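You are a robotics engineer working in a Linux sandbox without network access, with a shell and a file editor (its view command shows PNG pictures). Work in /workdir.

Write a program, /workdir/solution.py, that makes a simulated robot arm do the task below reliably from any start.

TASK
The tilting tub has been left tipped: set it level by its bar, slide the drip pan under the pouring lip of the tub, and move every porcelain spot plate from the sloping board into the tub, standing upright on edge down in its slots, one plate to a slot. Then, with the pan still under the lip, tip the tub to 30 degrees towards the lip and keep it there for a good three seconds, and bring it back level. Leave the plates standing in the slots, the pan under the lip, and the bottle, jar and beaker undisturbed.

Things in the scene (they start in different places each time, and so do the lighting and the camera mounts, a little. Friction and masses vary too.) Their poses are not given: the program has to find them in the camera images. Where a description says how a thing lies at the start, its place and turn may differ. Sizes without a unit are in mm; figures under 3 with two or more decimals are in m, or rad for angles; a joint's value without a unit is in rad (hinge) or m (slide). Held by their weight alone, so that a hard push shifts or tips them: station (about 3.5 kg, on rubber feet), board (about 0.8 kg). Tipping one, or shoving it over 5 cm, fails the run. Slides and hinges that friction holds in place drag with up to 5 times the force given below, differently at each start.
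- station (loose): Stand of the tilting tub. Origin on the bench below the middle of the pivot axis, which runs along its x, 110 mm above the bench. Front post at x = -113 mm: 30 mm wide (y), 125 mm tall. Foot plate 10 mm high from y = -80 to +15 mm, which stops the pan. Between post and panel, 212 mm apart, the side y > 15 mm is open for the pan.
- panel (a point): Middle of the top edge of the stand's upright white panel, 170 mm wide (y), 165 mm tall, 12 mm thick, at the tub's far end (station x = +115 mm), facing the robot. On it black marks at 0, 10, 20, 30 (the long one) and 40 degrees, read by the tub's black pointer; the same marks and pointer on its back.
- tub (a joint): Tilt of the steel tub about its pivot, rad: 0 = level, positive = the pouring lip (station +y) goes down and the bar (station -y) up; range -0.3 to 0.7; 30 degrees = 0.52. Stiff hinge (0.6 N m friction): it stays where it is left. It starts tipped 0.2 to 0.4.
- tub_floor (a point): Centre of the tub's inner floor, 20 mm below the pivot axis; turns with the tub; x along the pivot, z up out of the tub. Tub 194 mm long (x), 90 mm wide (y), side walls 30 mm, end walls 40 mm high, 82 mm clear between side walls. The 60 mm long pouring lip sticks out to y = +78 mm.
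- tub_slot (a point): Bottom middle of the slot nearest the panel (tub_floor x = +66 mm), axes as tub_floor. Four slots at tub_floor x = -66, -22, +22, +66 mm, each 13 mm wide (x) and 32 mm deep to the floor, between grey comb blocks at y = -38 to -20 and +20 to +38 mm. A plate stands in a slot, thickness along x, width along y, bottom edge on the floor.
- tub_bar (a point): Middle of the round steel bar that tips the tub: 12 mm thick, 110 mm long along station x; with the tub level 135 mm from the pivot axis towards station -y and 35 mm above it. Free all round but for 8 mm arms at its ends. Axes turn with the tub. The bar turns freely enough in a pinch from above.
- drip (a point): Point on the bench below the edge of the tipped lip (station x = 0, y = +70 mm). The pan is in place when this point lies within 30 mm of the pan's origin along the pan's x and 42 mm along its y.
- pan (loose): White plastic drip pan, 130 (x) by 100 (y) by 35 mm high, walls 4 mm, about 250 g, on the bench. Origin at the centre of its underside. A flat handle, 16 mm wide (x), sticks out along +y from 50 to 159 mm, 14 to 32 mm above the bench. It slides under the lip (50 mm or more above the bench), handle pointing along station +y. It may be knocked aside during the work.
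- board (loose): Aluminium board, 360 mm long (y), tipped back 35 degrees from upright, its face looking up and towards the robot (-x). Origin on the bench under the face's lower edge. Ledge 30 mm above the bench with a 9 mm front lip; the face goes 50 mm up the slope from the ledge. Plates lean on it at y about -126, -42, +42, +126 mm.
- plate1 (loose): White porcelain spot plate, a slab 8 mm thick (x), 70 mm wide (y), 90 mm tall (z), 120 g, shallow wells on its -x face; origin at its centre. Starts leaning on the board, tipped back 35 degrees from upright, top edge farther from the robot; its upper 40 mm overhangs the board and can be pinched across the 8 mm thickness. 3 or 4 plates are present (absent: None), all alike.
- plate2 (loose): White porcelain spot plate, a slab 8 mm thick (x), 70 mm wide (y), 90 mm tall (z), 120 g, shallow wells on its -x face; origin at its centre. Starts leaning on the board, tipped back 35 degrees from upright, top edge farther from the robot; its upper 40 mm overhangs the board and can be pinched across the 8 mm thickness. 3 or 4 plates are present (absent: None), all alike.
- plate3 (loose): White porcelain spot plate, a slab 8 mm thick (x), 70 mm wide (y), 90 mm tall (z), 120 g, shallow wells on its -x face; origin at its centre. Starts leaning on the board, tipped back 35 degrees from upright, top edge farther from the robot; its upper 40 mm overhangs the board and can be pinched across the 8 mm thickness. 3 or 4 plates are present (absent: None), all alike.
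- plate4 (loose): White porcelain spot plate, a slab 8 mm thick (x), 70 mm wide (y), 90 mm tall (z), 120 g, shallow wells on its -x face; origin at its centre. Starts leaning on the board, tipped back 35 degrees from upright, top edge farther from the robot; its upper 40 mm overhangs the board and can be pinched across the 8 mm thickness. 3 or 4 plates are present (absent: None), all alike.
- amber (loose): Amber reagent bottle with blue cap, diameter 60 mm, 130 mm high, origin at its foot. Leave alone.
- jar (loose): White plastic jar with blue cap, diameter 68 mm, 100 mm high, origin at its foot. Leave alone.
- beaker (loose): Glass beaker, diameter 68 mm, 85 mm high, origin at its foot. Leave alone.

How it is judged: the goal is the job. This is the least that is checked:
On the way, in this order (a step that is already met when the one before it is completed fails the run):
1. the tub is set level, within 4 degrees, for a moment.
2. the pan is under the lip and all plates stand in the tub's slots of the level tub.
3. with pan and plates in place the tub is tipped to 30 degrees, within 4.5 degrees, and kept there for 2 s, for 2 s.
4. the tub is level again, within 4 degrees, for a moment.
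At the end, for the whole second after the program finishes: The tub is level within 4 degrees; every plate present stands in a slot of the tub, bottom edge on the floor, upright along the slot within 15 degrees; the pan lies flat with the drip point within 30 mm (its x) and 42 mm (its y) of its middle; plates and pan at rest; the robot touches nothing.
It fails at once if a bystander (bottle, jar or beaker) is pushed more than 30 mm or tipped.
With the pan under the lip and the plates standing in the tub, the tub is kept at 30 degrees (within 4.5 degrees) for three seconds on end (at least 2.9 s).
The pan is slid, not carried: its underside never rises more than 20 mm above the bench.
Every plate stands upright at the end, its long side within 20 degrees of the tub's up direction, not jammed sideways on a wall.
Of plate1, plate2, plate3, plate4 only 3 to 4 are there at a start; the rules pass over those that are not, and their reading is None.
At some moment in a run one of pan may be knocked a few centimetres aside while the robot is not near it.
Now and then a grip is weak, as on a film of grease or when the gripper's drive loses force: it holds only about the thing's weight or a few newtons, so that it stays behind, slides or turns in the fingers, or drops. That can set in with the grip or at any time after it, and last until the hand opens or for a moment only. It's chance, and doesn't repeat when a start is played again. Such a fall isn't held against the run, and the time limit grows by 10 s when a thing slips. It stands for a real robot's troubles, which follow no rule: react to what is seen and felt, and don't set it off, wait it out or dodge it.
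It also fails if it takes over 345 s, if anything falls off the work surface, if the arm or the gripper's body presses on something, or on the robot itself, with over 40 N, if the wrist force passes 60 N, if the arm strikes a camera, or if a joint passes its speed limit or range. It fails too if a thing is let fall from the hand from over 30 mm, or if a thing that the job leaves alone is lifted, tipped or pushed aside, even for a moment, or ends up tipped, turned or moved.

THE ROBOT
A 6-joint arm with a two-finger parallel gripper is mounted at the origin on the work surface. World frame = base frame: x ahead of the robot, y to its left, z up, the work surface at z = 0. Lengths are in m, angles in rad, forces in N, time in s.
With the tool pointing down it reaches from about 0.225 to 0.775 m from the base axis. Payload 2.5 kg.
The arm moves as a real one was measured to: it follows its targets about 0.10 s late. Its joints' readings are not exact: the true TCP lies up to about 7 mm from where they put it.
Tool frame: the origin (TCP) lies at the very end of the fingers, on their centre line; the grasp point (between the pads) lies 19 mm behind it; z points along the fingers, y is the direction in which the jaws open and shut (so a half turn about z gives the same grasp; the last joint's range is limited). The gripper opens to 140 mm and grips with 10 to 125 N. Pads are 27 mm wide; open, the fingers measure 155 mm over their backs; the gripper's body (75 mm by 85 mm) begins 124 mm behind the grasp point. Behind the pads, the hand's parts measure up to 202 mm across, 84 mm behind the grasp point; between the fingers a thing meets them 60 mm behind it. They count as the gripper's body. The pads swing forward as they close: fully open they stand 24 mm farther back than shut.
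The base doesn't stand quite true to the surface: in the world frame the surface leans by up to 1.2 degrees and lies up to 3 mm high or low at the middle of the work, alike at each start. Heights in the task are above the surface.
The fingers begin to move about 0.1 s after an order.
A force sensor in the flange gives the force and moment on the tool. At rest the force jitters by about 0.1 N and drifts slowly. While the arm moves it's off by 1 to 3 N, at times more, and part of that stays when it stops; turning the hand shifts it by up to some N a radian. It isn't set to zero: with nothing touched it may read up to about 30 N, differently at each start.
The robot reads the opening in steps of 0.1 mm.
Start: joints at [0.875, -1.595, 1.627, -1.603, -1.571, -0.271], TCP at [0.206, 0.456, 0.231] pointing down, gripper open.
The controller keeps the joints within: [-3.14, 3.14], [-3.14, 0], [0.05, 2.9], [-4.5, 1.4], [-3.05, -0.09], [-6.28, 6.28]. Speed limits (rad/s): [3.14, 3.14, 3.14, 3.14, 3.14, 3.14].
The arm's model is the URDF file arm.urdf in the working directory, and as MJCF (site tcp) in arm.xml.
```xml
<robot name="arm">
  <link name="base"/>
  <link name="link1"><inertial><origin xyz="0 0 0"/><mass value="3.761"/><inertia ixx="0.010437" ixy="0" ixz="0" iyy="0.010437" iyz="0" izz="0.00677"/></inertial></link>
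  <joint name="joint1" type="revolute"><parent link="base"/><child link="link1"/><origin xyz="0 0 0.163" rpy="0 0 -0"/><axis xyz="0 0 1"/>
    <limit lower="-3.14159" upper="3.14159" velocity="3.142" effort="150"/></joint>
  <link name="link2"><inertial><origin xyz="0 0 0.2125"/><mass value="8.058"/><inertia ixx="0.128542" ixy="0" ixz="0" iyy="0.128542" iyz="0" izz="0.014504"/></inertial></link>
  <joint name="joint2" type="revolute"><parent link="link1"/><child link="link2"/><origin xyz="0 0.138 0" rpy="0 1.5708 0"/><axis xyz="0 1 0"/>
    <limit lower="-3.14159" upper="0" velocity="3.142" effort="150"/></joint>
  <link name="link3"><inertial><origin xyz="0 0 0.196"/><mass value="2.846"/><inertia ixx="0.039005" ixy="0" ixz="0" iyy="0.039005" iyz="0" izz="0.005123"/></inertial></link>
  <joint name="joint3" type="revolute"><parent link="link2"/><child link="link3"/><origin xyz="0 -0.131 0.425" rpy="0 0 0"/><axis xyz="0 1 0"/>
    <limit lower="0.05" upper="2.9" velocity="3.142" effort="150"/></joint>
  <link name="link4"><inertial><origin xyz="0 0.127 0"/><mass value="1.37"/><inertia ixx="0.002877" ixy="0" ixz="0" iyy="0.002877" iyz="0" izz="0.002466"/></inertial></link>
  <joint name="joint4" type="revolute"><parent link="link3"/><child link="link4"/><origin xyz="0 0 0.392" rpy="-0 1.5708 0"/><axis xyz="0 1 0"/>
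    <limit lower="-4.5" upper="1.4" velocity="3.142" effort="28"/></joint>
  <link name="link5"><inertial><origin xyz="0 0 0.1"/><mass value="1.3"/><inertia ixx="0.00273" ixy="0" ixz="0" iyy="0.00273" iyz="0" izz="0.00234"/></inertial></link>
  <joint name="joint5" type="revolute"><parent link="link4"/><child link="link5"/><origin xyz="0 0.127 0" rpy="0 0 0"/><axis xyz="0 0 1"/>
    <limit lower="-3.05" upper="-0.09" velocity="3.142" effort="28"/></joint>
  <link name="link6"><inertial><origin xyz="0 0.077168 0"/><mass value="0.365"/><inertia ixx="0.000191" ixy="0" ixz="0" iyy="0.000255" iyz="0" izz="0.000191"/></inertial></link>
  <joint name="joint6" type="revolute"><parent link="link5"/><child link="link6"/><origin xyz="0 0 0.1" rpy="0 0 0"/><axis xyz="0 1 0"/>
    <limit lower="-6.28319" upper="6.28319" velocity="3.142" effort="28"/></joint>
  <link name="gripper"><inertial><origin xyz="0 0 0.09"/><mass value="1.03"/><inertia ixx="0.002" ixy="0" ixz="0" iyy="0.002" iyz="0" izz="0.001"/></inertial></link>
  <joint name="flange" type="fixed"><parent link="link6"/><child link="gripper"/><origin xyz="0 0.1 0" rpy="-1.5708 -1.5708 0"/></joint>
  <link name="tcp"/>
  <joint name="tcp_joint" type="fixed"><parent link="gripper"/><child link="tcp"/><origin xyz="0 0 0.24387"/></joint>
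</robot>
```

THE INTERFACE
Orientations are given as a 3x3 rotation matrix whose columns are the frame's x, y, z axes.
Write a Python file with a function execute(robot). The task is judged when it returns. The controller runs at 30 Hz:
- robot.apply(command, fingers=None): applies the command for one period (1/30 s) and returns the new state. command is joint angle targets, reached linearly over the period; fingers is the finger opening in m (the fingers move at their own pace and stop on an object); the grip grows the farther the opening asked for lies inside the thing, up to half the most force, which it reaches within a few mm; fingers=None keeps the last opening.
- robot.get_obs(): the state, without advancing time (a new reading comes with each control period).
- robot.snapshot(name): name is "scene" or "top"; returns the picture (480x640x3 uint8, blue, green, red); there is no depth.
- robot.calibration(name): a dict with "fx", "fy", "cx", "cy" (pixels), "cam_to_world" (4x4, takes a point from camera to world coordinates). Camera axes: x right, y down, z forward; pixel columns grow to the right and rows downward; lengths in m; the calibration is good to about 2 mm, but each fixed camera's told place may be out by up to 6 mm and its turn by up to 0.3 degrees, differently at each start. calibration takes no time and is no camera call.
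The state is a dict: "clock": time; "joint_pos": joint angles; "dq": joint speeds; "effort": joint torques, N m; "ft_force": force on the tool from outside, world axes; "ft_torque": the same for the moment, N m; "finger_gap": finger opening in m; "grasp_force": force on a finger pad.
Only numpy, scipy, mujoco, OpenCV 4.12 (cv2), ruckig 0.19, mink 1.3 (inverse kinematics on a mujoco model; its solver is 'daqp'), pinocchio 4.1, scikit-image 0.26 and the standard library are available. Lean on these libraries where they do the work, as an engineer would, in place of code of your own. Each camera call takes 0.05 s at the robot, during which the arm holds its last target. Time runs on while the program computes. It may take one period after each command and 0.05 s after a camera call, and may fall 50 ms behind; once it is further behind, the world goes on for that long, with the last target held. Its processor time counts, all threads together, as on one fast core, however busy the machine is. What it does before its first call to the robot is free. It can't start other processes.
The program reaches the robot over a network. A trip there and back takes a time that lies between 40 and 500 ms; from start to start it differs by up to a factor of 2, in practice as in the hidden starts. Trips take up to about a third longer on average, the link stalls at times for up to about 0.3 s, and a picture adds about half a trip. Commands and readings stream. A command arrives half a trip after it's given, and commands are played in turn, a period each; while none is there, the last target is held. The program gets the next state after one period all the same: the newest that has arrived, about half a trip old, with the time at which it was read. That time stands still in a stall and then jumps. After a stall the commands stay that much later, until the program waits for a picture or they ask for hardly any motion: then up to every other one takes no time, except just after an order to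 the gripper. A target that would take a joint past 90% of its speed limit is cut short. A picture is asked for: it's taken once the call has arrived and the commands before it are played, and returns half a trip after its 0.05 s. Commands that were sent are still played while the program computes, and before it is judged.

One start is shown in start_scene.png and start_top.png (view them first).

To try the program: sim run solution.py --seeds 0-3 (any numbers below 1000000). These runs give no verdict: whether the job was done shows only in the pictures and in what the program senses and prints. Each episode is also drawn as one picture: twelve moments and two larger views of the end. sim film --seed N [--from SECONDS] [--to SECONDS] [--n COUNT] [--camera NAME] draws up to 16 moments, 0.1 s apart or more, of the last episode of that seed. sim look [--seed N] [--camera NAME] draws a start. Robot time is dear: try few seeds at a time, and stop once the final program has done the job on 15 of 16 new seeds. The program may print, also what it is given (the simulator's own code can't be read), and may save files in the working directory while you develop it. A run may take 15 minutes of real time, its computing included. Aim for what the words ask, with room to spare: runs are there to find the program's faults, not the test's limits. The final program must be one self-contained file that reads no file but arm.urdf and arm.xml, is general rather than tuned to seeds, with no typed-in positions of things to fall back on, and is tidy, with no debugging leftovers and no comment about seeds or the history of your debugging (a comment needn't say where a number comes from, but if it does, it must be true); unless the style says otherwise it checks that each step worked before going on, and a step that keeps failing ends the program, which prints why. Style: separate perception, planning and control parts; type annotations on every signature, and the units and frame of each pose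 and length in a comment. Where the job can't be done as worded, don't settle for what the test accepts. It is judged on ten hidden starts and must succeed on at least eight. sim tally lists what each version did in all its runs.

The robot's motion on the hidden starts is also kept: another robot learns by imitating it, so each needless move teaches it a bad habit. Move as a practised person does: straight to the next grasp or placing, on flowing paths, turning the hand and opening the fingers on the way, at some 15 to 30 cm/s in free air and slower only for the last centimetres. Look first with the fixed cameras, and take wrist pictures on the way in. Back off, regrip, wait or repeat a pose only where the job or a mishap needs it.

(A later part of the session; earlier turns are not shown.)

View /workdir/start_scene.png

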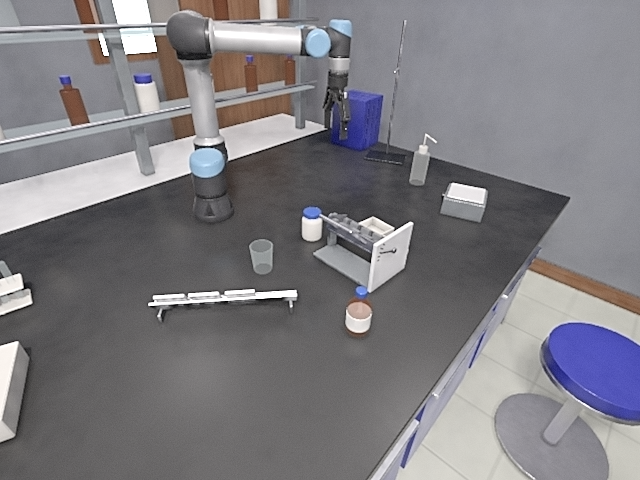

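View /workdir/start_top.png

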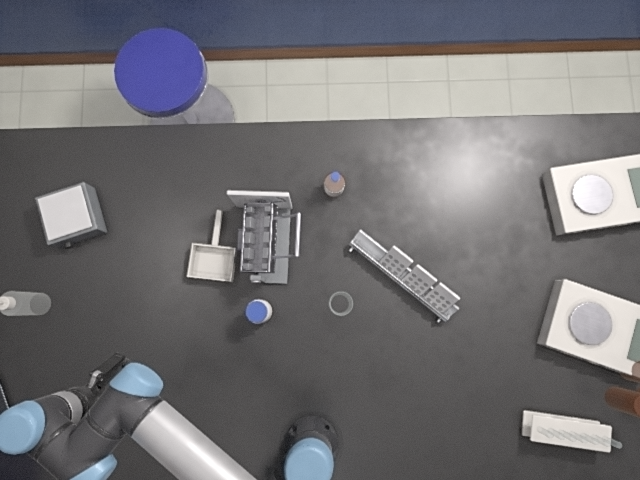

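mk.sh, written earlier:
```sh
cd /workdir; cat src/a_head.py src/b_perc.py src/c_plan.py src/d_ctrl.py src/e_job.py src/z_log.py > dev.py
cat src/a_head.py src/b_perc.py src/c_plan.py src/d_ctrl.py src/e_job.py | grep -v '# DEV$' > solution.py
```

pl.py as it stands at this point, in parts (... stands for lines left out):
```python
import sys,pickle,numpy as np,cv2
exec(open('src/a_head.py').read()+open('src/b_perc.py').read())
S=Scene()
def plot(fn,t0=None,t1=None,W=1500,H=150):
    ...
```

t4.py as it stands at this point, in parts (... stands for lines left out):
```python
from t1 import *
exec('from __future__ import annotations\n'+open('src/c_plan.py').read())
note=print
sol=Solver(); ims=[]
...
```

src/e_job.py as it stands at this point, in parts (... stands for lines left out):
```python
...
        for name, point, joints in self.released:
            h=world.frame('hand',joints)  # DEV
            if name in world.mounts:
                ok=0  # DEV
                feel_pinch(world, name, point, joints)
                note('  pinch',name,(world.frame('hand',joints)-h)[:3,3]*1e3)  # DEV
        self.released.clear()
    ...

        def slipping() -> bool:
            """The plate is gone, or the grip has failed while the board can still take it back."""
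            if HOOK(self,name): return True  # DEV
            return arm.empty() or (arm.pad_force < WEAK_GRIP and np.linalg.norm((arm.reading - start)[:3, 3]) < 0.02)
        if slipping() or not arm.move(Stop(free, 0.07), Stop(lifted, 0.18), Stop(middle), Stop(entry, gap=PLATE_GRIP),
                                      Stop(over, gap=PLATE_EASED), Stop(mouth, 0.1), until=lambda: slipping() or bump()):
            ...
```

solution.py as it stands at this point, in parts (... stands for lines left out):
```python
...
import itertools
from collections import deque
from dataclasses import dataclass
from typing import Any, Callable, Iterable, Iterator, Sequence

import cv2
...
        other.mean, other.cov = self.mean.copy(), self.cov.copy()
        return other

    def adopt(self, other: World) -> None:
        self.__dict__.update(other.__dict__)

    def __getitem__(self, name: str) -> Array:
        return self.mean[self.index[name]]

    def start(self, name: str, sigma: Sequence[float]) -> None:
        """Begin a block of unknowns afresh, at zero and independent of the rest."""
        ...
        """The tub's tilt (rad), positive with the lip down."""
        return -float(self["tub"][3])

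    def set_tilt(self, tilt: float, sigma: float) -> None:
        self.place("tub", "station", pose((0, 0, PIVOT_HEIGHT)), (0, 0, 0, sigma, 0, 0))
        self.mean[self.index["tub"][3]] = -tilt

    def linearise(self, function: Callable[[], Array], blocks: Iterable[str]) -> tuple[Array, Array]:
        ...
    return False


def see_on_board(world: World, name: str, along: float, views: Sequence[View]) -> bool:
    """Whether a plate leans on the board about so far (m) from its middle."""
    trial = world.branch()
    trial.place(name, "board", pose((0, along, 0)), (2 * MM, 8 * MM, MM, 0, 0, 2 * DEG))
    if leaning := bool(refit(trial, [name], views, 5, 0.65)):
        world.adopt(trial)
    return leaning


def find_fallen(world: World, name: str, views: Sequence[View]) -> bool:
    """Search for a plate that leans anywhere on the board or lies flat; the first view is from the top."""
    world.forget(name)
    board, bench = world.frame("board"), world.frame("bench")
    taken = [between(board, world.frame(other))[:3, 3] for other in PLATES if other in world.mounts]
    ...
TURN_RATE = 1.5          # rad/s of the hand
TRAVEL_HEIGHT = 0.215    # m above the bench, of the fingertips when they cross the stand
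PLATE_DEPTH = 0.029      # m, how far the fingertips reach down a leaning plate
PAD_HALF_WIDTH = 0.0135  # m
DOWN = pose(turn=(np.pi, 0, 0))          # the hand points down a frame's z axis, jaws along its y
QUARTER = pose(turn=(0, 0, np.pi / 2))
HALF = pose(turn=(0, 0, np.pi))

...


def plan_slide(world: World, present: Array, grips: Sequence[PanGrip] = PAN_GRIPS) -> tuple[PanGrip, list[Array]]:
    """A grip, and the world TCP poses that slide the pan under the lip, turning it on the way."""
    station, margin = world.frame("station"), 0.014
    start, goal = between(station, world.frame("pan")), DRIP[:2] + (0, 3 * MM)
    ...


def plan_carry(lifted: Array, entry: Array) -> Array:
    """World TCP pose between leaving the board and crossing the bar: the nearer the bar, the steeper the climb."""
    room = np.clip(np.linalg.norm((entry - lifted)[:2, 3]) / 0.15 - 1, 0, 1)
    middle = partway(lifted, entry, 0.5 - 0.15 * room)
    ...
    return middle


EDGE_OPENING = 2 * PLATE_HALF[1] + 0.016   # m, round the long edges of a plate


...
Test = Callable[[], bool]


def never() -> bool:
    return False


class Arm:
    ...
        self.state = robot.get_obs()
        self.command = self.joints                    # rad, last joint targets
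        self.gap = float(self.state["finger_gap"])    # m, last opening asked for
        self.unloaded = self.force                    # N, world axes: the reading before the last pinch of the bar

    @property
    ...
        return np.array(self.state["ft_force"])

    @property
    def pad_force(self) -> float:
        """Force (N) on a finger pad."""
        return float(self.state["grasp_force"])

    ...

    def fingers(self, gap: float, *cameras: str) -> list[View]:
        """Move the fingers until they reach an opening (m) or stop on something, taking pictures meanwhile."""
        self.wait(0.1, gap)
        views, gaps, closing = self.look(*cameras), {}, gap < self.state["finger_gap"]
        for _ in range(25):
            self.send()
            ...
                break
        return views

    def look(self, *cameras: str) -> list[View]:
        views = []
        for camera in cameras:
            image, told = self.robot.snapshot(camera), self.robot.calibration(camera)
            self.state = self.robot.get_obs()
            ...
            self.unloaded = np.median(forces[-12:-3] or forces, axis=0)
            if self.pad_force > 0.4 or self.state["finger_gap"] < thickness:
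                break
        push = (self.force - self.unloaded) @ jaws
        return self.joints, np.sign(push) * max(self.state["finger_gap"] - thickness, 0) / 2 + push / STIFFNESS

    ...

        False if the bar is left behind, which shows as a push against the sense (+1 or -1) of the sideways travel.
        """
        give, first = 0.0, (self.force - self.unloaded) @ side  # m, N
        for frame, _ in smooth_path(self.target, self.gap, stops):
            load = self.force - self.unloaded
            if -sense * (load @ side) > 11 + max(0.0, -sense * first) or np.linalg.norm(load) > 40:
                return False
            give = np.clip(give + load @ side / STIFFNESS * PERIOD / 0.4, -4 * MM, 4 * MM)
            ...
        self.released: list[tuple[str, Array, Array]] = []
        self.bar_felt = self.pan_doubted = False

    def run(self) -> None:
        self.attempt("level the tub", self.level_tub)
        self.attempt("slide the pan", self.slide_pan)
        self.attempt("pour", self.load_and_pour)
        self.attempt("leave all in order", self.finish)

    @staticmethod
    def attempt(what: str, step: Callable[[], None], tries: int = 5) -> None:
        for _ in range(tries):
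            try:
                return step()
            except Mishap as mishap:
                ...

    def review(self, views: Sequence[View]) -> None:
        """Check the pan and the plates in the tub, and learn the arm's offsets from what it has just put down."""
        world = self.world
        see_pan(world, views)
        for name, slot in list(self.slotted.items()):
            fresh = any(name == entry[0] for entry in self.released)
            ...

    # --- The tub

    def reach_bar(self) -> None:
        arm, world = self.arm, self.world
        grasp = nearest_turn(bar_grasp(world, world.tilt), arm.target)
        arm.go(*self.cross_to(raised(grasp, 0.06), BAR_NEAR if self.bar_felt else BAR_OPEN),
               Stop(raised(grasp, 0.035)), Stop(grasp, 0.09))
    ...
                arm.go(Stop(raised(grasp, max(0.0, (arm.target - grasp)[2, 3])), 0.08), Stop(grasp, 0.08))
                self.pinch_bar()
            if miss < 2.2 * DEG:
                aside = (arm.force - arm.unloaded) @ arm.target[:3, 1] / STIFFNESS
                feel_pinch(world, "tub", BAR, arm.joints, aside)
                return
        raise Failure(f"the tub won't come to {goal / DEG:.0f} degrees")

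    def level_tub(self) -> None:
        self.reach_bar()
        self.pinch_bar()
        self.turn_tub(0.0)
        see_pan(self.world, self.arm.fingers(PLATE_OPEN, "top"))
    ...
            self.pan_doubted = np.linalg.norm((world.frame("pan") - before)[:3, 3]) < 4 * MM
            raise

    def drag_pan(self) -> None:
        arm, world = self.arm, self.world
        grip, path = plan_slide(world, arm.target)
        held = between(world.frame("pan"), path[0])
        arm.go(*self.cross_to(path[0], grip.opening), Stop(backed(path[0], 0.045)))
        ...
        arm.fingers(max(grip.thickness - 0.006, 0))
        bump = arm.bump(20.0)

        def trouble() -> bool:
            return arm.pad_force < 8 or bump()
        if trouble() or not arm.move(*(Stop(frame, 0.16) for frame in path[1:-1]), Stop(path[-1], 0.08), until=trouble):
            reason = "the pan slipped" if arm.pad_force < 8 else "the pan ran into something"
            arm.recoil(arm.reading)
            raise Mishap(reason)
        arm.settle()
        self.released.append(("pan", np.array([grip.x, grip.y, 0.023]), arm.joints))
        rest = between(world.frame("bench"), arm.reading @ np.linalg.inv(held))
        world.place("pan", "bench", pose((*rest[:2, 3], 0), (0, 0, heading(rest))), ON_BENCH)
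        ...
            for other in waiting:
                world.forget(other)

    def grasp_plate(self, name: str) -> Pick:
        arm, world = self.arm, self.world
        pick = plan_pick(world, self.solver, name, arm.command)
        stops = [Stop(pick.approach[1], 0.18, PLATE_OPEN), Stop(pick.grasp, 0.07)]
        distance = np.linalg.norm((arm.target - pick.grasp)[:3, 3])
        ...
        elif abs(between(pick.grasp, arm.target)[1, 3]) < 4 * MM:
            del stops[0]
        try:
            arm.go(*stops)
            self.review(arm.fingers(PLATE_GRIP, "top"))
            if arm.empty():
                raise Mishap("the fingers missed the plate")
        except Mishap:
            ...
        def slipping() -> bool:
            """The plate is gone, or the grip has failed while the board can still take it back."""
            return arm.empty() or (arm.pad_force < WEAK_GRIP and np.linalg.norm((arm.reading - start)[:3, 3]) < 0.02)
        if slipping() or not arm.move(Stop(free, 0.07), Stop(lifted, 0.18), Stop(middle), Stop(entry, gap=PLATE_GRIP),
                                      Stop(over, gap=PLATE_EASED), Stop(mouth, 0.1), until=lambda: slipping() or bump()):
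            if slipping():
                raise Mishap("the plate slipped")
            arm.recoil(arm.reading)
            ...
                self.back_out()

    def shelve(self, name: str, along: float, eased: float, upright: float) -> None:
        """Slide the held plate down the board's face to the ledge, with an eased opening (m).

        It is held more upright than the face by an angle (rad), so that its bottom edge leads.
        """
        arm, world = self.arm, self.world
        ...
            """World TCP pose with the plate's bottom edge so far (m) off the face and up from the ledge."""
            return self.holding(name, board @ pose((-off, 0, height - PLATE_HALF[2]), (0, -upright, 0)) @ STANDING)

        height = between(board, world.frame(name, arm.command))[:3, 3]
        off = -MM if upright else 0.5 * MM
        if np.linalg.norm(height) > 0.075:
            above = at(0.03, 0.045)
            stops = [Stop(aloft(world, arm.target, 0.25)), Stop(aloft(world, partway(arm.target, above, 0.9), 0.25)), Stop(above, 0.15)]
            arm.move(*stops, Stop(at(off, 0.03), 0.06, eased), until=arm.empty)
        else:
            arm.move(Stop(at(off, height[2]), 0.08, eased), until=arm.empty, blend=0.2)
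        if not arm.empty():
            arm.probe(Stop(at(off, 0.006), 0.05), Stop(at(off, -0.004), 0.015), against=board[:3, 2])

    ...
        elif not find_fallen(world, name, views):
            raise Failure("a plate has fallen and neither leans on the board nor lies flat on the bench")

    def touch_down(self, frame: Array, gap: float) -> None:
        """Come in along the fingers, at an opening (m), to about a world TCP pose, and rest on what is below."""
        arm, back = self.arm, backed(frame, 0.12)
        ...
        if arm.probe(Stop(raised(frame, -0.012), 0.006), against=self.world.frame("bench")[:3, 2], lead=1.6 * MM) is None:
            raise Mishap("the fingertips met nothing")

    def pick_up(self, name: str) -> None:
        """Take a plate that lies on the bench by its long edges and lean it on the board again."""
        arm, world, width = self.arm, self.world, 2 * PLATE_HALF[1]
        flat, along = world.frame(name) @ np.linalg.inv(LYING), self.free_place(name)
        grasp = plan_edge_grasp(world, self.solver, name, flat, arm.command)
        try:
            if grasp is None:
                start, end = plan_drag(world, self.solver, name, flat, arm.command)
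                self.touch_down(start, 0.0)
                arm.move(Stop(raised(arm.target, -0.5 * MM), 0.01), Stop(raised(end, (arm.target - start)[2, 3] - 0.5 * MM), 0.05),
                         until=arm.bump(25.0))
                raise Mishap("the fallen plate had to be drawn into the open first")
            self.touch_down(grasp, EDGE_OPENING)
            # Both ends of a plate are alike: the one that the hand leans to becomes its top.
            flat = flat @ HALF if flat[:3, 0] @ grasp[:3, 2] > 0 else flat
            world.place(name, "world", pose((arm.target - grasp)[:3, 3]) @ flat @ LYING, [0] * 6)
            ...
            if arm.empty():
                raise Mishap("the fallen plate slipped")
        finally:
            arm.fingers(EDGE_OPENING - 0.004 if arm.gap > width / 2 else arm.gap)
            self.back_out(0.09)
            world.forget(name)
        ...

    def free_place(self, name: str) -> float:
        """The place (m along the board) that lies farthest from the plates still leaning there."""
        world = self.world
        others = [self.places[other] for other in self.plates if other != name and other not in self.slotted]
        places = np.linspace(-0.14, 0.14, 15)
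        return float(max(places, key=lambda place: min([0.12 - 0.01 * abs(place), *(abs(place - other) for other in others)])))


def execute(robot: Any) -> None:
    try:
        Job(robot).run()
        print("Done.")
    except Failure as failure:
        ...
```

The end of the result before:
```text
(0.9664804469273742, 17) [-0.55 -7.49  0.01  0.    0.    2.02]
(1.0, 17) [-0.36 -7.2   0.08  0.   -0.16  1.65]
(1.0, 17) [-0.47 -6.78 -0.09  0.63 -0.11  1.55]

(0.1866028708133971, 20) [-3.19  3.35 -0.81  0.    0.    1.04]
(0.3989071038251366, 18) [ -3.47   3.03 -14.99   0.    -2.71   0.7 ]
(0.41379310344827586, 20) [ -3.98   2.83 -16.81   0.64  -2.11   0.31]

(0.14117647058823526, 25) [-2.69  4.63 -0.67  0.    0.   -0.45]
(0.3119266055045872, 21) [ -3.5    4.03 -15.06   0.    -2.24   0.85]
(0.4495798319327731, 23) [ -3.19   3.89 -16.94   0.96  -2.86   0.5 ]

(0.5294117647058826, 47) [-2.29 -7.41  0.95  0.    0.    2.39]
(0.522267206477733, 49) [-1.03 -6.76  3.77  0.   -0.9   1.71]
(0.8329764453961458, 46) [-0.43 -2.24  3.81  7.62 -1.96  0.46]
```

```bash
cd /workdir && export OMP_NUM_THREADS=1 OPENBLAS_NUM_THREADS=1 && python - <<'E'
p='src/b_perc.py'; s=open(p).read()
a=s.index('def see_on_board('); b=s.index('def find_fallen(')
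s=s[:a]+'''def see_on_board(world: World, name: str, along: float, views: Sequence[View]) -> bool:
    """Whether a plate leans on the board about so far (m) from its middle, square on the ledge or askew."""
    for doubt in ((2 * MM, 8 * MM, MM, 0, 0, 2 * DEG), (3 * MM, 8 * MM, 6 * MM, 3 * DEG, 3 * DEG, 2 * DEG)):
        trial = world.branch()
        trial.place(name, "board", pose((0, along, 0)), doubt)
        if refit(trial, [name], views, 5, 0.65):
            world.adopt(trial)
            return True
    return False


'''+s[b:]
open(p,'w').write(s)

p='src/c_plan.py'; s=open(p).read()
a=s.index('EDGE_OPENING = ')
s=s[:a]+'''def plan_edge_grasp(world: World, solver: Solver, name: str, flat: Array, joints: Array) -> Array:
    """World TCP pose, the open pads just touching the bench, that takes a plate by its long edges.

    The plate lies at the world pose flat @ LYING, and the arm is at the given joint angles (rad).
    """
    present = world.frame("hand", joints)
    for lean, end, along in itertools.product(np.array([15, 30, 45]) * DEG, (np.eye(4), HALF), (0.015, 0.0, 0.03)):
        tips = flat @ end @ pose((along, 0, PAD_HALF_WIDTH * np.sin(lean)), (0, lean, 0)) @ DOWN
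        grasp = nearest_turn(backed(tips, -pad_setback(EDGE_OPENING)), present)
        way_in = [backed(grasp, back) for back in np.linspace(0, 0.12, 5)]
        way_out = [pose(-back * grasp[:3, 2] + (0, 0, up)) @ flat @ LYING
                   for back, up in ((0.03, 0), (0.06, 0), (0.09, 0), (0.12, 0), (0.12, 0.035), (0.12, 0.07), (0.12, 0.1))]
        if (all(clearance(world, "hand", frame, EDGE_OPENING, [name]) > 5 * MM for frame in way_in)
                and all(clearance(world, name, frame) > 4 * MM for frame in way_out)
                and solver.elbow(way_in[-1:], joints) > 0.4):
            note('edge grasp',lean/DEG,along)  # DEV
            return grasp
    raise Failure("a fallen plate lies where the hand can't get at it")


'''
s=s.replace('''PAD_HALF_WIDTH = 0.0135  # m
''','''PAD_HALF_WIDTH = 0.0135  # m
EDGE_OPENING = 0.086     # m, round the long edges of a plate
''')
open(p,'w').write(s)

p='src/d_ctrl.py'; s=open(p).read()
s=s.replace("# N, world axes: the reading before the last pinch of the bar","# N, world axes: the reading just before the last pinch")
s=s.replace('''    @property
    def pad_force(self)''','''    @property
    def load(self) -> Array:
        """Wrist force (N, world axes) that has arisen since just before the last pinch."""
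        return self.force - self.unloaded

    @property
    def pad_force(self)''')
s=s.replace("push = (self.force - self.unloaded) @ jaws","push = self.load @ jaws")
s=s.replace("give, first = 0.0, (self.force - self.unloaded) @ side","give, first = 0.0, self.load @ side")
s=s.replace("            load = self.force - self.unloaded\n","            load = self.load\n")
s=s.replace('''        self.wait(0.1, gap)
        views, gaps, closing''','''        self.wait(0.1, gap)
        views, gaps, closing''')
open(p,'w').write(s)

p='src/e_job.py'; s=open(p).read()
s=s.replace("aside = (arm.force - arm.unloaded) @ arm.target[:3, 1] / STIFFNESS","aside = arm.load @ arm.target[:3, 1] / STIFFNESS")
s=s.replace('''            arm.go(*stops)
            self.review(''','''            arm.go(*stops)
            arm.unloaded = arm.force
            self.review(''')
s=s.replace('''        if slipping() or not arm.move(Stop(free, 0.07), Stop(lifted, 0.18), Stop(middle), Stop(entry, gap=PLATE_GRIP),
                                      Stop(over, gap=PLATE_EASED), Stop(mouth, 0.1), until=lambda: slipping() or bump()):
''','''
        def trouble() -> bool:
            """A slip or a collision, as against the easing of a load that the pinch put on the board."""
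            return slipping() or (bump() and np.linalg.norm(arm.load) > 0.7 * BUMP)

        if slipping() or not arm.move(Stop(free, 0.07), Stop(lifted, 0.18), Stop(middle), Stop(entry, gap=PLATE_GRIP),
                                      Stop(over, gap=PLATE_EASED), Stop(mouth, 0.1), until=trouble):
''')
a=s.index('    def touch_down('); b=s.index('    def pick_up(')
s=s[:a]+s[b:]
a=s.index('            if grasp is None:\n'); b=s.index('            # Both ends of a plate')
s=s[:a]+'''            back = backed(grasp, 0.12)
            arm.go(*self.cross_to(back, EDGE_OPENING), Stop(back), Stop(backed(grasp, 0.04)), Stop(raised(grasp, 0.009), 0.06))
            if arm.probe(Stop(raised(grasp, -0.012), 0.006), against=flat[:3, 2], lead=1.6 * MM) is None:
                raise Mishap("the fingertips didn't find the bench")
'''+s[b:]
s=s.replace("arm.fingers(EDGE_OPENING - 0.004 if arm.gap > width / 2 else arm.gap)","arm.fingers(EDGE_OPENING - 0.004)")
s=s.replace("places = np.linspace(-0.14, 0.14, 15)","places = np.linspace(-1.5, 1.5, 13) * PLATE_PITCH")
s=s.replace("                ok=0  # DEV\n","").replace("            if HOOK(self,name): return True  # DEV\n","")
open(p,'w').write(s)
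E
sh mk.sh; python -c "import dev,solution"; python t8.py logs/drop4.txt 2>&1 | tail -3; python -m pyflakes solution.py 2>&1 | head; awk 'length>120' solution.py | wc -l; awk 'length>125{print FILENAME":"FNR": "length}' solution.py; wc -l solution.py; python dry.py
```

```text
   plate2 bench [-86.7  -92.14   4.  ] 0.3
   plate2 a fallen plate lies where the hand can't get at it
   plate2 0.0
solution.py:18:1: 'typing.Iterator' imported but unused
solution.py:1620:9: local variable 'world' is assigned to but never used
17
solution.py:148: 126
solution.py:190: 127
solution.py:573: 136
solution.py:977: 128
solution.py:1571: 136
solution.py:1597: 127
solution.py:1623: 127
1631 solution.py
0 0 ['30/30/1.60/0.6', '30/30/0.08/2.4', '30/17/0.08/2.4', '30/20/0.72/0.8', '12/21/0.79/0.7', '12/21/0.81/0.7', '11/30/1.37/1.3'] -0.3 11/30/1.37/1.3
1 0 ['30/30/1.51/0.6', '30/30/0.08/2.4', '30/18/0.08/2.4', '30/20/1.00/0.7', '12/22/1.05/0.6', '12/19/1.07/0.6', '12/30/1.25/1.3'] -0.1 12/30/1.25/1.3
2 0 ['30/30/1.56/0.6', '30/30/0.08/2.4', '30/18/0.08/2.4', '30/21/0.96/0.7', '11/21/0.94/0.7', '12/30/1.46/1.3'] -0.4 12/30/1.46/1.3
3 0 ['30/30/1.51/0.6', '30/30/0.08/2.4', '28/19/0.08/2.4', '30/21/1.01/0.7', '11/21/0.97/0.6', '11/30/1.39/1.3'] -0.2 11/30/1.39/1.3
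4 0 ['30/30/1.54/0.6', '30/30/0.08/2.4', '30/18/0.08/2.4', '30/20/0.83/0.7', '11/21/0.91/0.7', '12/30/1.39/1.3'] -0.1 12/30/1.39/1.3
5 0 ['30/30/1.50/0.6', '30/30/0.08/2.4', '30/21/0.08/1.5', '30/20/0.62/0.9', '11/21/0.73/0.7', '12/30/1.37/1.3'] -0.2 12/30/1.37/1.3
6 0 ['30/30/1.56/0.6', '30/30/0.08/2.4', '26/20/0.08/2.4', '30/20/1.13/0.7', '12/22/1.14/0.6', '12/30/1.49/1.3'] -0.3 12/30/1.49/1.3
7 -0.063 ['30/30/1.48/0.6', '30/30/0.08/2.4', '28/21/0.08/2.4', '29/21/0.56/0.9', '11/21/0.60/0.9', '8/30/1.25/1.9'] -3.3 8/30/1.25/1.9
8 0 ['30/30/1.49/0.6', '30/30/0.08/2.4', '30/20/0.08/2.3', '30/20/0.64/0.8', '12/21/0.71/0.7', '11/20/0.73/0.7', '11/30/1.32/1.3'] -0.4 11/30/1.32/1.3
9 0 ['30/30/1.49/0.6', '30/30/0.08/2.4', '30/19/0.08/2.4', '29/20/1.00/0.7', '12/22/1.05/0.6', '12/21/1.07/0.6', '11/30/1.29/1.3'] -0.3 11/30/1.29/1.3
10 0 ['30/30/1.48/0.6', '30/30/0.08/2.4', '30/20/0.08/2.4', '29/20/0.96/0.7', '12/21/0.98/0.6', '11/19/0.96/0.6', '12/30/1.20/1.3'] -0.1 12/30/1.20/1.3
11 0 ['30/30/1.63/0.7', '30/30/0.08/2.4', '30/17/0.08/2.4', '30/22/0.82/0.8', '12/21/0.81/0.7', '11/30/1.61/1.2'] -0.3 11/30/1.61/1.2
12 0 ['30/30/1.57/0.6', '30/30/0.08/2.4', '30/20/0.08/2.4', '30/21/0.53/0.9', '11/21/0.59/0.9', '11/21/0.57/0.9', '11/30/1.29/1.3'] -0.1 11/30/1.29/1.3
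13 0 ['30/30/1.51/0.6', '30/30/0.08/2.4', '21/20/0.08/2.4', '30/20/1.14/0.7', '11/21/1.14/0.6', '12/18/1.11/0.6', '12/30/1.23/1.3'] -0.2 12/30/1.23/1.3
14 -0.063 ['30/30/1.52/0.6', '30/30/0.08/2.4', '30/21/0.08/2.4', '30/21/0.85/0.7', '11/21/0.88/0.7', '12/30/1.44/1.3'] -0.3 12/30/1.44/1.3
15 -0.063 ['30/30/1.55/0.6', '30/30/0.08/2.4', '30/18/0.08/2.4', '29/20/0.74/0.7', '11/22/0.76/0.7', '12/30/1.39/1.3'] -0.1 12/30/1.39/1.3
16 0 ['30/30/1.55/0.6', '30/30/0.08/2.4', '30/20/0.08/2.4', '30/21/1.12/0.8', '11/21/1.18/0.6', '11/19/1.22/0.6', '11/30/1.34/1.3'] -0.3 11/30/1.34/1.3
17 0 ['30/30/1.61/0.7', '30/30/0.08/2.4', '30/18/0.08/2.1', '30/20/0.80/0.7', '12/21/0.80/0.7', '12/30/1.51/1.3'] -0.3 12/30/1.51/1.3
18 0 ['30/30/1.46/0.6', '30/30/0.08/2.4', '29/18/0.08/2.4', '30/22/1.02/0.7', '12/21/1.02/0.6', '12/30/1.32/1.3'] -0.1 12/30/1.32/1.3
19 0 ['30/30/1.63/0.7', '30/30/0.08/2.4', '30/22/0.08/2.4', '30/20/0.96/0.7', '12/21/1.04/0.7', '12/30/1.54/1.3'] -0.2 12/30/1.54/1.3
```

```bash
cd /workdir && sed -i 's/from typing import Any, Callable, Iterable, Iterator, Sequence/from typing import Any, Callable, Iterable, Sequence/' src/a_head.py && sh mk.sh && awk 'length>120{print FNR": "$0}' solution.py; python - <<'E'
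import ast,re
src=open('solution.py').read(); t=ast.parse(src)
for n in ast.walk(t):
    if isinstance(n,ast.FunctionDef):
        miss=[a.arg for a in n.args.args+n.args.kwonlyargs+([n.args.vararg] if n.args.vararg else []) if a.annotation is None and a.arg!='self']
        if miss or n.returns is None: print('ANN',n.name,miss)
        if not ast.get_docstring(n): print('nodoc',n.lineno,n.name,[a.arg for a in n.args.args])
        if len(re.findall(r'\b'+n.name+r'\b',src))<2: print('UNUSED',n.name)
for m in re.findall(r'\b[A-Z][A-Z_]{2,}\b',src):
    if len(re.findall(r'\b'+m+r'\b',src))<2: print('once',m)
print(len([n for n in ast.walk(t) if isinstance(n,ast.Lambda)]))
E
grep -n -i -e 'note' -e hook -e seed -e 'DEV' solution.py; sed -n 168,180p src/b_perc.py
```

```text
130:     FINGER = ((-0.039, 0.0, 0.010, 0.027, 1.0), (-0.059, -0.039, 0.022, 0.027, 1.0), (-0.094, -0.059, 0.042, 0.036, 1.0),
148:             bodies[name].add_geom(type=kinds.mjGEOM_CAPSULE, fromto=(0, 0, 0, 0, 0, height - radius / 2), size=(radius, 0, 0))
179:             side * (width + share * gap) / 2 for side, (_, _, width, _, share) in itertools.product((1, -1), self.FINGER)]
187:         pairs = np.array(list(itertools.product(self.geoms[mover], np.concatenate([self.geoms[name] for name in others]))))
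190:         axes = np.hstack([own[:, 0], own[:, 1], np.cross(own[:, 0, :, None], own[:, 1, None]).reshape(-1, 9, 3), apart]) + 1e-9
573:         seen.append(world.project(view, carry(world.frame("bench"), np.stack([flat.real, flat.imag, np.full(flat.shape, height)], -1))))
675:     ridges = np.minimum(cv2.morphologyEx(cv2.GaussianBlur(view.grey, (0, 0), 0.8), cv2.MORPH_TOPHAT, np.ones((7, 7))), 25)
855:         times.append(times[-1] + max(np.linalg.norm(step[:3]) / stop.speed, np.linalg.norm(step[3:]) / TURN_RATE, PERIOD))
919:         # The bar rolls along the pads as it turns, and creeps up them when pressed down: the hand goes that much farther.
939:     """A pinch across the pan's x at a point (m, pan frame) where it is so thick (m), the hand leaning to its +y (rad)."""
977:         checks = [(backed(station @ pan @ hand, back), grip.opening) for pan in (pans[0], pans[-1]) for back in (0, 0.04, 0.08)]
1036:                    for back, up in ((0.03, 0), (0.06, 0), (0.09, 0), (0.12, 0), (0.12, 0.035), (0.12, 0.07), (0.12, 0.1))]
1132:         """Pass through stops until a touch pushes back along a world direction; the joint readings (rad) then, if any."""
1546:         if np.linalg.norm(between(world.frame("board"), world.frame(name, arm.command))[:3, 3] - (0, along, 0)) > 4 * MM:
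1571:             stops = [Stop(aloft(world, arm.target, 0.25)), Stop(aloft(world, partway(arm.target, above, 0.9), 0.25)), Stop(above, 0.15)]
1597:             arm.go(*self.cross_to(back, EDGE_OPENING), Stop(back), Stop(backed(grasp, 0.04)), Stop(raised(grasp, 0.009), 0.06))
1623:         return float(max(places, key=lambda place: min([0.12 - 0.01 * abs(place), *(abs(place - other) for other in others)])))
nodoc 1054 never []
nodoc 1626 execute ['robot']
UNUSED execute
nodoc 133 __init__ ['self']
nodoc 215 __post_init__ ['self']
UNUSED __post_init__
nodoc 258 __init__ ['self', 'scene']
nodoc 276 adopt ['self', 'other']
nodoc 279 __getitem__ ['self', 'name']
UNUSED __getitem__
nodoc 330 set_tilt ['self', 'tilt', 'sigma']
nodoc 787 residual []
nodoc 822 __init__ ['self']
nodoc 1061 __init__ ['self', 'robot', 'world', 'solver']
nodoc 1182 look ['self']
nodoc 1238 __init__ ['self', 'robot']
nodoc 1250 run ['self']
nodoc 1257 attempt ['what', 'step', 'tries']
nodoc 1286 reach_bar ['self']
nodoc 1326 level_tub ['self']
nodoc 1394 drag_pan ['self']
nodoc 1462 grasp_plate ['self', 'name']
nodoc 363 relative []
nodoc 1144 test []
nodoc 1409 trouble []
once MORPH_TOPHAT
once TM_CCOEFF_NORMED
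once CC_STAT_AREA
10
346:        """Standard deviations of a function's values, in their own units."""
        """Begin a block of unknowns afresh, at zero and independent of the rest."""
        if name not in self.index:
            self.index[name] = len(self.mean) + np.arange(len(sigma))
            self.mean, self.cov = np.pad(self.mean, (0, len(sigma))), np.pad(self.cov, (0, len(sigma)))
        own = self.index[name]
        self.mean[own] = self.cov[own] = self.cov[:, own] = 0
        self.loosen(name, sigma)

    def loosen(self, name: str, sigma: Sequence[float]) -> None:
        """Allow for a block having changed by about sigma (m, rad)."""
        own = self.index[name]
        self.cov[own, own] += np.square(sigma)
```

```bash
cd /workdir && python - <<'E'
def edit(p,pairs):
    s=open(p).read()
    for a,b in pairs:
        assert s.count(a)==1,(p,a,s.count(a))
        s=s.replace(a,b)
    open(p,'w').write(s)
edit('src/b_perc.py',[
('''(-0.059, -0.039, 0.022, 0.027, 1.0), (-0.094, -0.059, 0.042, 0.036, 1.0),
              (-0.129, -0.094, 0.054, 0.038, 0.65), (-0.184, -0.129, 0.064, 0.038, 0.3))''',
'''(-0.059, -0.039, 0.022, 0.027, 1.0),
              (-0.094, -0.059, 0.042, 0.036, 1.0), (-0.129, -0.094, 0.054, 0.038, 0.65),
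              (-0.184, -0.129, 0.064, 0.038, 0.3))'''),
('''fromto=(0, 0, 0, 0, 0, height - radius / 2), size=(radius, 0, 0))''','''fromto=(0, 0, 0, 0, 0, height - radius / 2),
                                  size=(radius, 0, 0))'''),
('''            side * (width + share * gap) / 2 for side, (_, _, width, _, share) in itertools''','''            side * (width + share * gap) / 2
            for side, (_, _, width, _, share) in itertools'''),
('''        pairs = np.array(list(itertools.product(self.geoms[mover], np.concatenate([self.geoms[name] for name in others]))))
''','''        obstacles = np.concatenate([self.geoms[name] for name in others])
        pairs = np.array(list(itertools.product(self.geoms[mover], obstacles)))
'''),
('''        axes = np.hstack([own[:, 0], own[:, 1], np.cross(own[:, 0, :, None], own[:, 1, None]).reshape(-1, 9, 3), apart]) + 1e-9
''','''        across = np.cross(own[:, 0, :, None], own[:, 1, None]).reshape(-1, 9, 3)
        axes = np.hstack([own[:, 0], own[:, 1], across, apart]) + 1e-9
'''),
('''        seen.append(world.project(view, carry(world.frame("bench"), np.stack([flat.real, flat.imag, np.full(flat.shape, height)], -1))))
''','''        placed = np.stack([flat.real, flat.imag, np.full(flat.shape, height)], -1)
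        seen.append(world.project(view, carry(world.frame("bench"), placed)))
'''),
('''    ridges = np.minimum(cv2.morphologyEx(cv2.GaussianBlur(view.grey, (0, 0), 0.8), cv2.MORPH_TOPHAT, np.ones((7, 7))), 25)
''','''    smooth = cv2.GaussianBlur(view.grey, (0, 0), 0.8)
    ridges = np.minimum(cv2.morphologyEx(smooth, cv2.MORPH_TOPHAT, np.ones((7, 7))), 25)
'''),
('''    def adopt(self, other: World) -> None:
''','''    def adopt(self, other: World) -> None:
        """Take over the belief of a branch."""
'''),
('''    def __getitem__(self, name: str) -> Array:
''','''    def __getitem__(self, name: str) -> Array:
        """The mean of a block of unknowns (m, rad)."""
'''),
('''    def set_tilt(self, tilt: float, sigma: float) -> None:
''','''    def set_tilt(self, tilt: float, sigma: float) -> None:
        """Believe afresh that the tub has a tilt (rad), give or take sigma (rad)."""
'''),
])
edit('src/c_plan.py',[
('''        times.append(times[-1] + max(np.linalg.norm(step[:3]) / stop.speed, np.linalg.norm(step[3:]) / TURN_RATE, PERIOD))
''','''        distance, angle = np.linalg.norm(step.reshape(2, 3), axis=1)
        times.append(times[-1] + max(distance / stop.speed, angle / TURN_RATE, PERIOD))
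'''),
('''# The bar rolls along the pads as it turns, and creeps up them when pressed down: the hand goes that much farther.''',
 '''# The bar rolls along the pads as it turns and lags when pressed down, so the hand goes a little farther.'''),
('''"""A pinch across the pan's x at a point (m, pan frame) where it is so thick (m), the hand leaning to its +y (rad)."""
    x: float
    y: float
    thickness: float
    lean: float
''','''"""A pinch across the pan's x."""
    x: float           # m, pan frame
    y: float           # m, pan frame
    thickness: float   # m, of what is pinched
    lean: float        # rad, of the hand towards the pan's +y
'''),
('''grip.opening) for pan in (pans[0], pans[-1]) for back''','''grip.opening)
                  for pan in (pans[0], pans[-1]) for back'''),
('''for back, up in ((0.03, 0), (0.06, 0), (0.09, 0), (0.12, 0), (0.12, 0.035), (0.12, 0.07), (0.12, 0.1))]''',
 '''for back, up in zip((0.03, 0.06, 0.09, 0.12, 0.12, 0.12, 0.12), (0, 0, 0, 0, 0.035, 0.07, 0.1))]'''),
('''"""A grip, and the world TCP poses that slide the pan under the lip, turning it on the way."""''',
 '''"""A grip, and the world TCP poses, from a present one, that slide the pan under the lip and turn it on the way."""'''),
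('''"""World TCP pose between leaving the board and crossing the bar: the nearer the bar, the steeper the climb."""''',
 '''"""World TCP pose between those that leave the board and cross the bar: the nearer, the steeper the climb."""'''),
])
edit('src/d_ctrl.py',[
('''"""Pass through stops until a touch pushes back along a world direction; the joint readings (rad) then, if any."""''',
 '''"""Pass through stops until a touch pushes back along a world direction, with a lead (m) as for move().

        Returns the joint readings (rad) at the touch, if there was one.
        """'''),
('''    def look(self, *cameras: str) -> list[View]:
''','''    def look(self, *cameras: str) -> list[View]:
        """Take a picture with each of the cameras."""
'''),
('''def never() -> bool:
''','''def never() -> bool:
    """The test for a move that nothing ends early."""
'''),
])
edit('src/e_job.py',[
('''        if np.linalg.norm(between(world.frame("board"), world.frame(name, arm.command))[:3, 3] - (0, along, 0)) > 4 * MM:
''','''        spot = between(world.frame("board"), world.frame(name, arm.command))[:3, 3]   # m, board frame
        if np.linalg.norm(spot - (0, along, 0)) > 4 * MM:
'''),
('''        height = between(board, world.frame(name, arm.command))[:3, 3]
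        off = -MM if upright else 0.5 * MM
        if np.linalg.norm(height) > 0.075:
            above = at(0.03, 0.045)
            stops = [Stop(aloft(world, arm.target, 0.25)), Stop(aloft(world, partway(arm.target, above, 0.9), 0.25)), Stop(above, 0.15)]
            arm.move(*stops, Stop(at(off, 0.03), 0.06, eased), until=arm.empty)
        else:
            arm.move(Stop(at(off, height[2]), 0.08, eased), until=arm.empty, blend=0.2)
''','''        spot = between(board, world.frame(name, arm.command))[:3, 3]   # m, in the frame of the plate's place
        off = -MM if upright else 0.5 * MM
        if np.linalg.norm(spot) > 0.075:
            above = at(0.03, 0.045)
            crossing = [Stop(aloft(world, frame, 0.25)) for frame in (arm.target, partway(arm.target, above, 0.9))]
            arm.move(*crossing, Stop(above, 0.15), Stop(at(off, 0.03), 0.06, eased), until=arm.empty)
        else:
            arm.move(Stop(at(off, spot[2]), 0.08, eased), until=arm.empty, blend=0.2)
'''),
('''"""Slide the held plate down the board's face to the ledge, with an eased opening (m).

        It is held more upright than the face by an angle (rad), so that its bottom edge leads.''',
'''"""Slide the held plate down the board's face to the ledge, so far (m) from its middle.

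        It is held at an eased opening (m), and more upright than the face by an angle (rad) so that its foot leads.'''),
('''Stop(back), Stop(backed(grasp, 0.04)), Stop(raised(grasp, 0.009), 0.06))''','''Stop(back), Stop(backed(grasp, 0.04)),
                   Stop(raised(grasp, 0.009), 0.06))'''),
('''        world = self.world
        others = [self.places''','''        others = [self.places'''),
('''        return float(max(places, key=lambda place: min([0.12 - 0.01 * abs(place), *(abs(place - other) for other in others)])))
''','''        room = [min([0.12 - 0.01 * abs(place), *(abs(place - other) for other in others)]) for place in places]
        return float(places[np.argmax(room)])
'''),
('''    def run(self) -> None:
''','''    def run(self) -> None:
        """Do the whole job, or raise Failure."""
'''),
('''tries: int = 5) -> None:
''','''tries: int = 5) -> None:
        """Do a step, again after each mishap, and give up after so many tries."""
'''),
('''    def reach_bar(self) -> None:
''','''    def reach_bar(self) -> None:
        """Bring the open fingers down round the bar."""
'''),
('''    def level_tub(self) -> None:
''','''    def level_tub(self) -> None:
        """Set the tub level, and look at the pan while letting go."""
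'''),
('''    def drag_pan(self) -> None:
''','''    def drag_pan(self) -> None:
        """Pinch the pan where it was last seen, draw it along the bench to its place and let go."""
'''),
('''    def grasp_plate(self, name: str) -> Pick:
''','''    def grasp_plate(self, name: str) -> Pick:
        """Pinch a plate on the board, and check the earlier work while the fingers close."""
'''),
('''def execute(robot: Any) -> None:
''','''def execute(robot: Any) -> None:
    """Do the job, or print why it had to stop."""
'''),
])
E
sh mk.sh; python -m pyflakes solution.py; awk 'length>120{print FNR": "$0}' solution.py; sed -n '/^# The job/,$p' solution.py | sed -n 1,200p
```

```text
# The job
# ----------------------------------------------------------------------------------------------

POUR_TILT = 30 * DEG
POUR_TIME = 3.4            # s
WEAK_GRIP = 18.0           # N on a pad; a sound, firm grip gives 40 N or more
# Finger openings (m) asked for.  The eased grip lets a plate slide in the fingers before a contact gets hard.
BAR_OPEN, BAR_NEAR, BAR_GRIP = 0.042, 0.024, 0.0088
PLATE_OPEN, PLATE_GRIP, PLATE_EASED, SLOT_OPEN = 0.030, 0.002, 0.0073, 0.022


class Job:
    """The steps of the task, each checked by touch or sight and tried again after a mishap."""

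    def __init__(self, robot: Any) -> None:
        self.world, self.solver = World(Scene()), Solver()
        self.arm = Arm(robot, self.world, self.solver)
        self.lookout = self.arm.target   # world TCP pose at which the arm hides nothing
        self.plates = survey(self.world, self.arm.look("top", "scene"))[::-1]
        # Where (m along the board) each plate last leant.
        self.places = {name: between(self.world.frame("board"), self.world.frame(name))[1, 3] for name in self.plates}
        self.slotted: dict[str, int] = {}
        # Things let go since they were last seen: name, point (m, its frame) that lay between the jaws, joints (rad).
        self.released: list[tuple[str, Array, Array]] = []
        self.bar_felt = self.pan_doubted = False

    def run(self) -> None:
        """Do the whole job, or raise Failure."""
        self.attempt("level the tub", self.level_tub)
        self.attempt("slide the pan", self.slide_pan)
        self.attempt("pour", self.load_and_pour)
        self.attempt("leave all in order", self.finish)

    @staticmethod
    def attempt(what: str, step: Callable[[], None], tries: int = 5) -> None:
        """Do a step, again after each mishap, and give up after so many tries."""
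        for _ in range(tries):
            try:
                return step()
            except Mishap as mishap:
                reason = str(mishap)
                print(f"Trying to {what}: {reason}.")
        raise Failure(f"can't {what}: {reason}")

    def cross_to(self, frame: Array, gap: float) -> list[Stop]:
        """Stops that rise and cross to above a world TCP pose, setting the opening (m) on the way."""
        return [Stop(withdrawn(self.world, self.arm.target)), Stop(withdrawn(self.world, frame), gap=gap)]

    def review(self, views: Sequence[View]) -> None:
        """Check the pan and the plates in the tub, and learn the arm's offsets from what it has just put down."""
        world = self.world
        see_pan(world, views)
        for name, slot in list(self.slotted.items()):
            fresh = any(name == entry[0] for entry in self.released)
            if (fresh or len(views) > 1) and see_in_slot(world, name, slot, views) is False:
                del self.slotted[name]
                world.forget(name)
        for name, point, joints in self.released:
            if name in world.mounts:
                feel_pinch(world, name, point, joints)
        self.released.clear()

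    # --- The tub

    def reach_bar(self) -> None:
        """Bring the open fingers down round the bar."""
        arm, world = self.arm, self.world
        grasp = nearest_turn(bar_grasp(world, world.tilt), arm.target)
        arm.go(*self.cross_to(raised(grasp, 0.06), BAR_NEAR if self.bar_felt else BAR_OPEN),
               Stop(raised(grasp, 0.035)), Stop(grasp, 0.09))

    def pinch_bar(self) -> None:
        """Touch the bar with one finger, centre the hand on it so as not to shove the stand, and grip."""
        arm, world = self.arm, self.world
        joints, aside = arm.close_on_rod(BAR_THICKNESS)
        shift = aside + between(arm.target, arm.reading)[1, 3]
        arm.move(Stop(arm.target @ pose((0, shift, 0)), 0.05, BAR_THICKNESS), until=never, blend=0.15)
        arm.fingers(BAR_GRIP)
        if arm.empty():
            arm.fingers(BAR_OPEN)
            see_station(world, arm.look("top", "scene"))
            raise Mishap("the fingers missed the bar")
        self.bar_felt = feel_pinch(world, "tub", BAR, joints, aside)

    def turn_tub(self, goal: float) -> None:
        """With the bar pinched, bring the tub to a tilt (rad) and confirm it by the pointer."""
        arm, world = self.arm, self.world
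        for _ in range(6):
            side = world.frame("station")[:3, 1]
            followed = arm.follow_yielding(bar_arc(world, arm.target, goal), side, np.sign(goal - world.tilt))
            arm.wait(0.1, None if followed else BAR_OPEN + 0.02)
            see_station(world, arm.look("scene"))
            miss = abs(world.tilt - goal)
            if not followed or miss > 5 * DEG or arm.empty():
                print("The bar slipped; taking it again.")
                arm.fingers(max(arm.gap, BAR_OPEN))
                grasp = nearest_turn(bar_grasp(world, world.tilt), arm.target)
                arm.go(Stop(raised(grasp, max(0.0, (arm.target - grasp)[2, 3])), 0.08), Stop(grasp, 0.08))
                self.pinch_bar()
            if miss < 2.2 * DEG:
                aside = arm.load @ arm.target[:3, 1] / STIFFNESS
                feel_pinch(world, "tub", BAR, arm.joints, aside)
                return
        raise Failure(f"the tub won't come to {goal / DEG:.0f} degrees")

    def level_tub(self) -> None:
        """Set the tub level, and look at the pan while letting go."""
        self.reach_bar()
        self.pinch_bar()
        self.turn_tub(0.0)
        see_pan(self.world, self.arm.fingers(PLATE_OPEN, "top"))

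    def load_and_pour(self) -> None:
        """Fill the slots, then tip the tub over the pan and bring it back."""
        arm, world = self.arm, self.world
        for name in self.plates:
            if name not in self.slotted:
                self.attempt("put a plate in the tub", functools.partial(self.load_plate, name), 8)
        if not pan_in_place(world):
            self.attempt("put the pan back", self.slide_pan)
        self.reach_bar()
        self.review(arm.look("top", "scene"))
        if len(self.slotted) < len(self.plates):
            raise Mishap("a plate isn't standing in its slot")
        if not pan_in_place(world):
            raise Mishap("the pan isn't under the lip")
        self.pinch_bar()
        self.turn_tub(POUR_TILT)
        arm.wait(POUR_TIME - 0.4)
        views = arm.look("top", "scene")
        see_station(world, views)
        see_pan(world, views)
        steady = abs(world.tilt - POUR_TILT) < 3.5 * DEG
        self.turn_tub(0.0)
        arm.fingers(PLATE_OPEN)
        if not steady:
            raise Mishap("the tub didn't stay tipped")
        if not pan_in_place(world):
            raise Mishap("the pan left its place during the pour")

    def finish(self) -> None:
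        """Take the hand away and see that everything is left as asked."""
        arm, world = self.arm, self.world
        if not pan_in_place(world):
            self.slide_pan()
        arm.go(*self.cross_to(nearest_turn(bar_grasp(world, 0.0), arm.target), arm.gap))
        views = arm.look("scene", "top")[::-1]
        see_station(world, views)
        self.review(views)
        if len(self.slotted) < len(self.plates):
            raise Failure("a plate has left its slot")
        if abs(world.tilt) > 3 * DEG:
            self.level_tub()
            raise Mishap("the tub wasn't level")
        if not pan_in_place(world):
            raise Mishap("the pan isn't under the lip")

    # --- The pan

    def slide_pan(self) -> None:
        """Slide the pan under the lip; where it ended up is checked in the next clear view."""
        arm, world = self.arm, self.world
        before = world.frame("pan")
        try:
            self.drag_pan()
        except Mishap:
            arm.fingers(max(arm.gap, 0.036))
            arm.go(*self.cross_to(nearest_turn(bar_grasp(world, 0.0), arm.target), arm.gap))
            views = arm.look("top", "scene")
            see_station(world, views)
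            see_pan(world, views)
            self.pan_doubted = np.linalg.norm((world.frame("pan") - before)[:3, 3]) < 4 * MM
            raise

    def drag_pan(self) -> None:
        """Pinch the pan where it was last seen, draw it along the bench to its place and let go."""
        arm, world = self.arm, self.world
        grip, path = plan_slide(world, arm.target)
        held = between(world.frame("pan"), path[0])
        arm.go(*self.cross_to(path[0], grip.opening), Stop(backed(path[0], 0.045)))
        # A fingertip must not come down on a pan that has been knocked meanwhile.
        world.loosen("pan", (2 * MM, 2 * MM, 0, 0, 0, DEG))
        if refit(world, ["pan"], arm.look("top", "scene"), 2, 0.6, 22) is False and not self.pan_doubted:
            raise Mishap("the pan has moved")
        if np.linalg.norm((world.frame("pan") @ held - path[0])[:3, 3]) > 2.5 * MM:
            grip, path = plan_slide(world, arm.target, [grip])
        arm.go(Stop(backed(path[0], 0.035)), Stop(path[0], 0.08))
        arm.fingers(max(grip.thickness - 0.006, 0))
        bump = arm.bump(20.0)

        def trouble() -> bool:
            return arm.pad_force < 8 or bump()
        if trouble() or not arm.move(*(Stop(frame, 0.16) for frame in path[1:-1]), Stop(path[-1], 0.08), until=trouble):
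            reason = "the pan slipped" if arm.pad_force < 8 else "the pan ran into something"
            arm.recoil(arm.reading)
            raise Mishap(reason)
        arm.settle()
        self.released.append(("pan", np.array([grip.x, grip.y, 0.023]), arm.joints))
        rest = between(world.frame("bench"), arm.reading @ np.linalg.inv(held))
        world.place("pan", "bench", pose((*rest[:2, 3], 0), (0, 0, heading(rest))), ON_BENCH)
```

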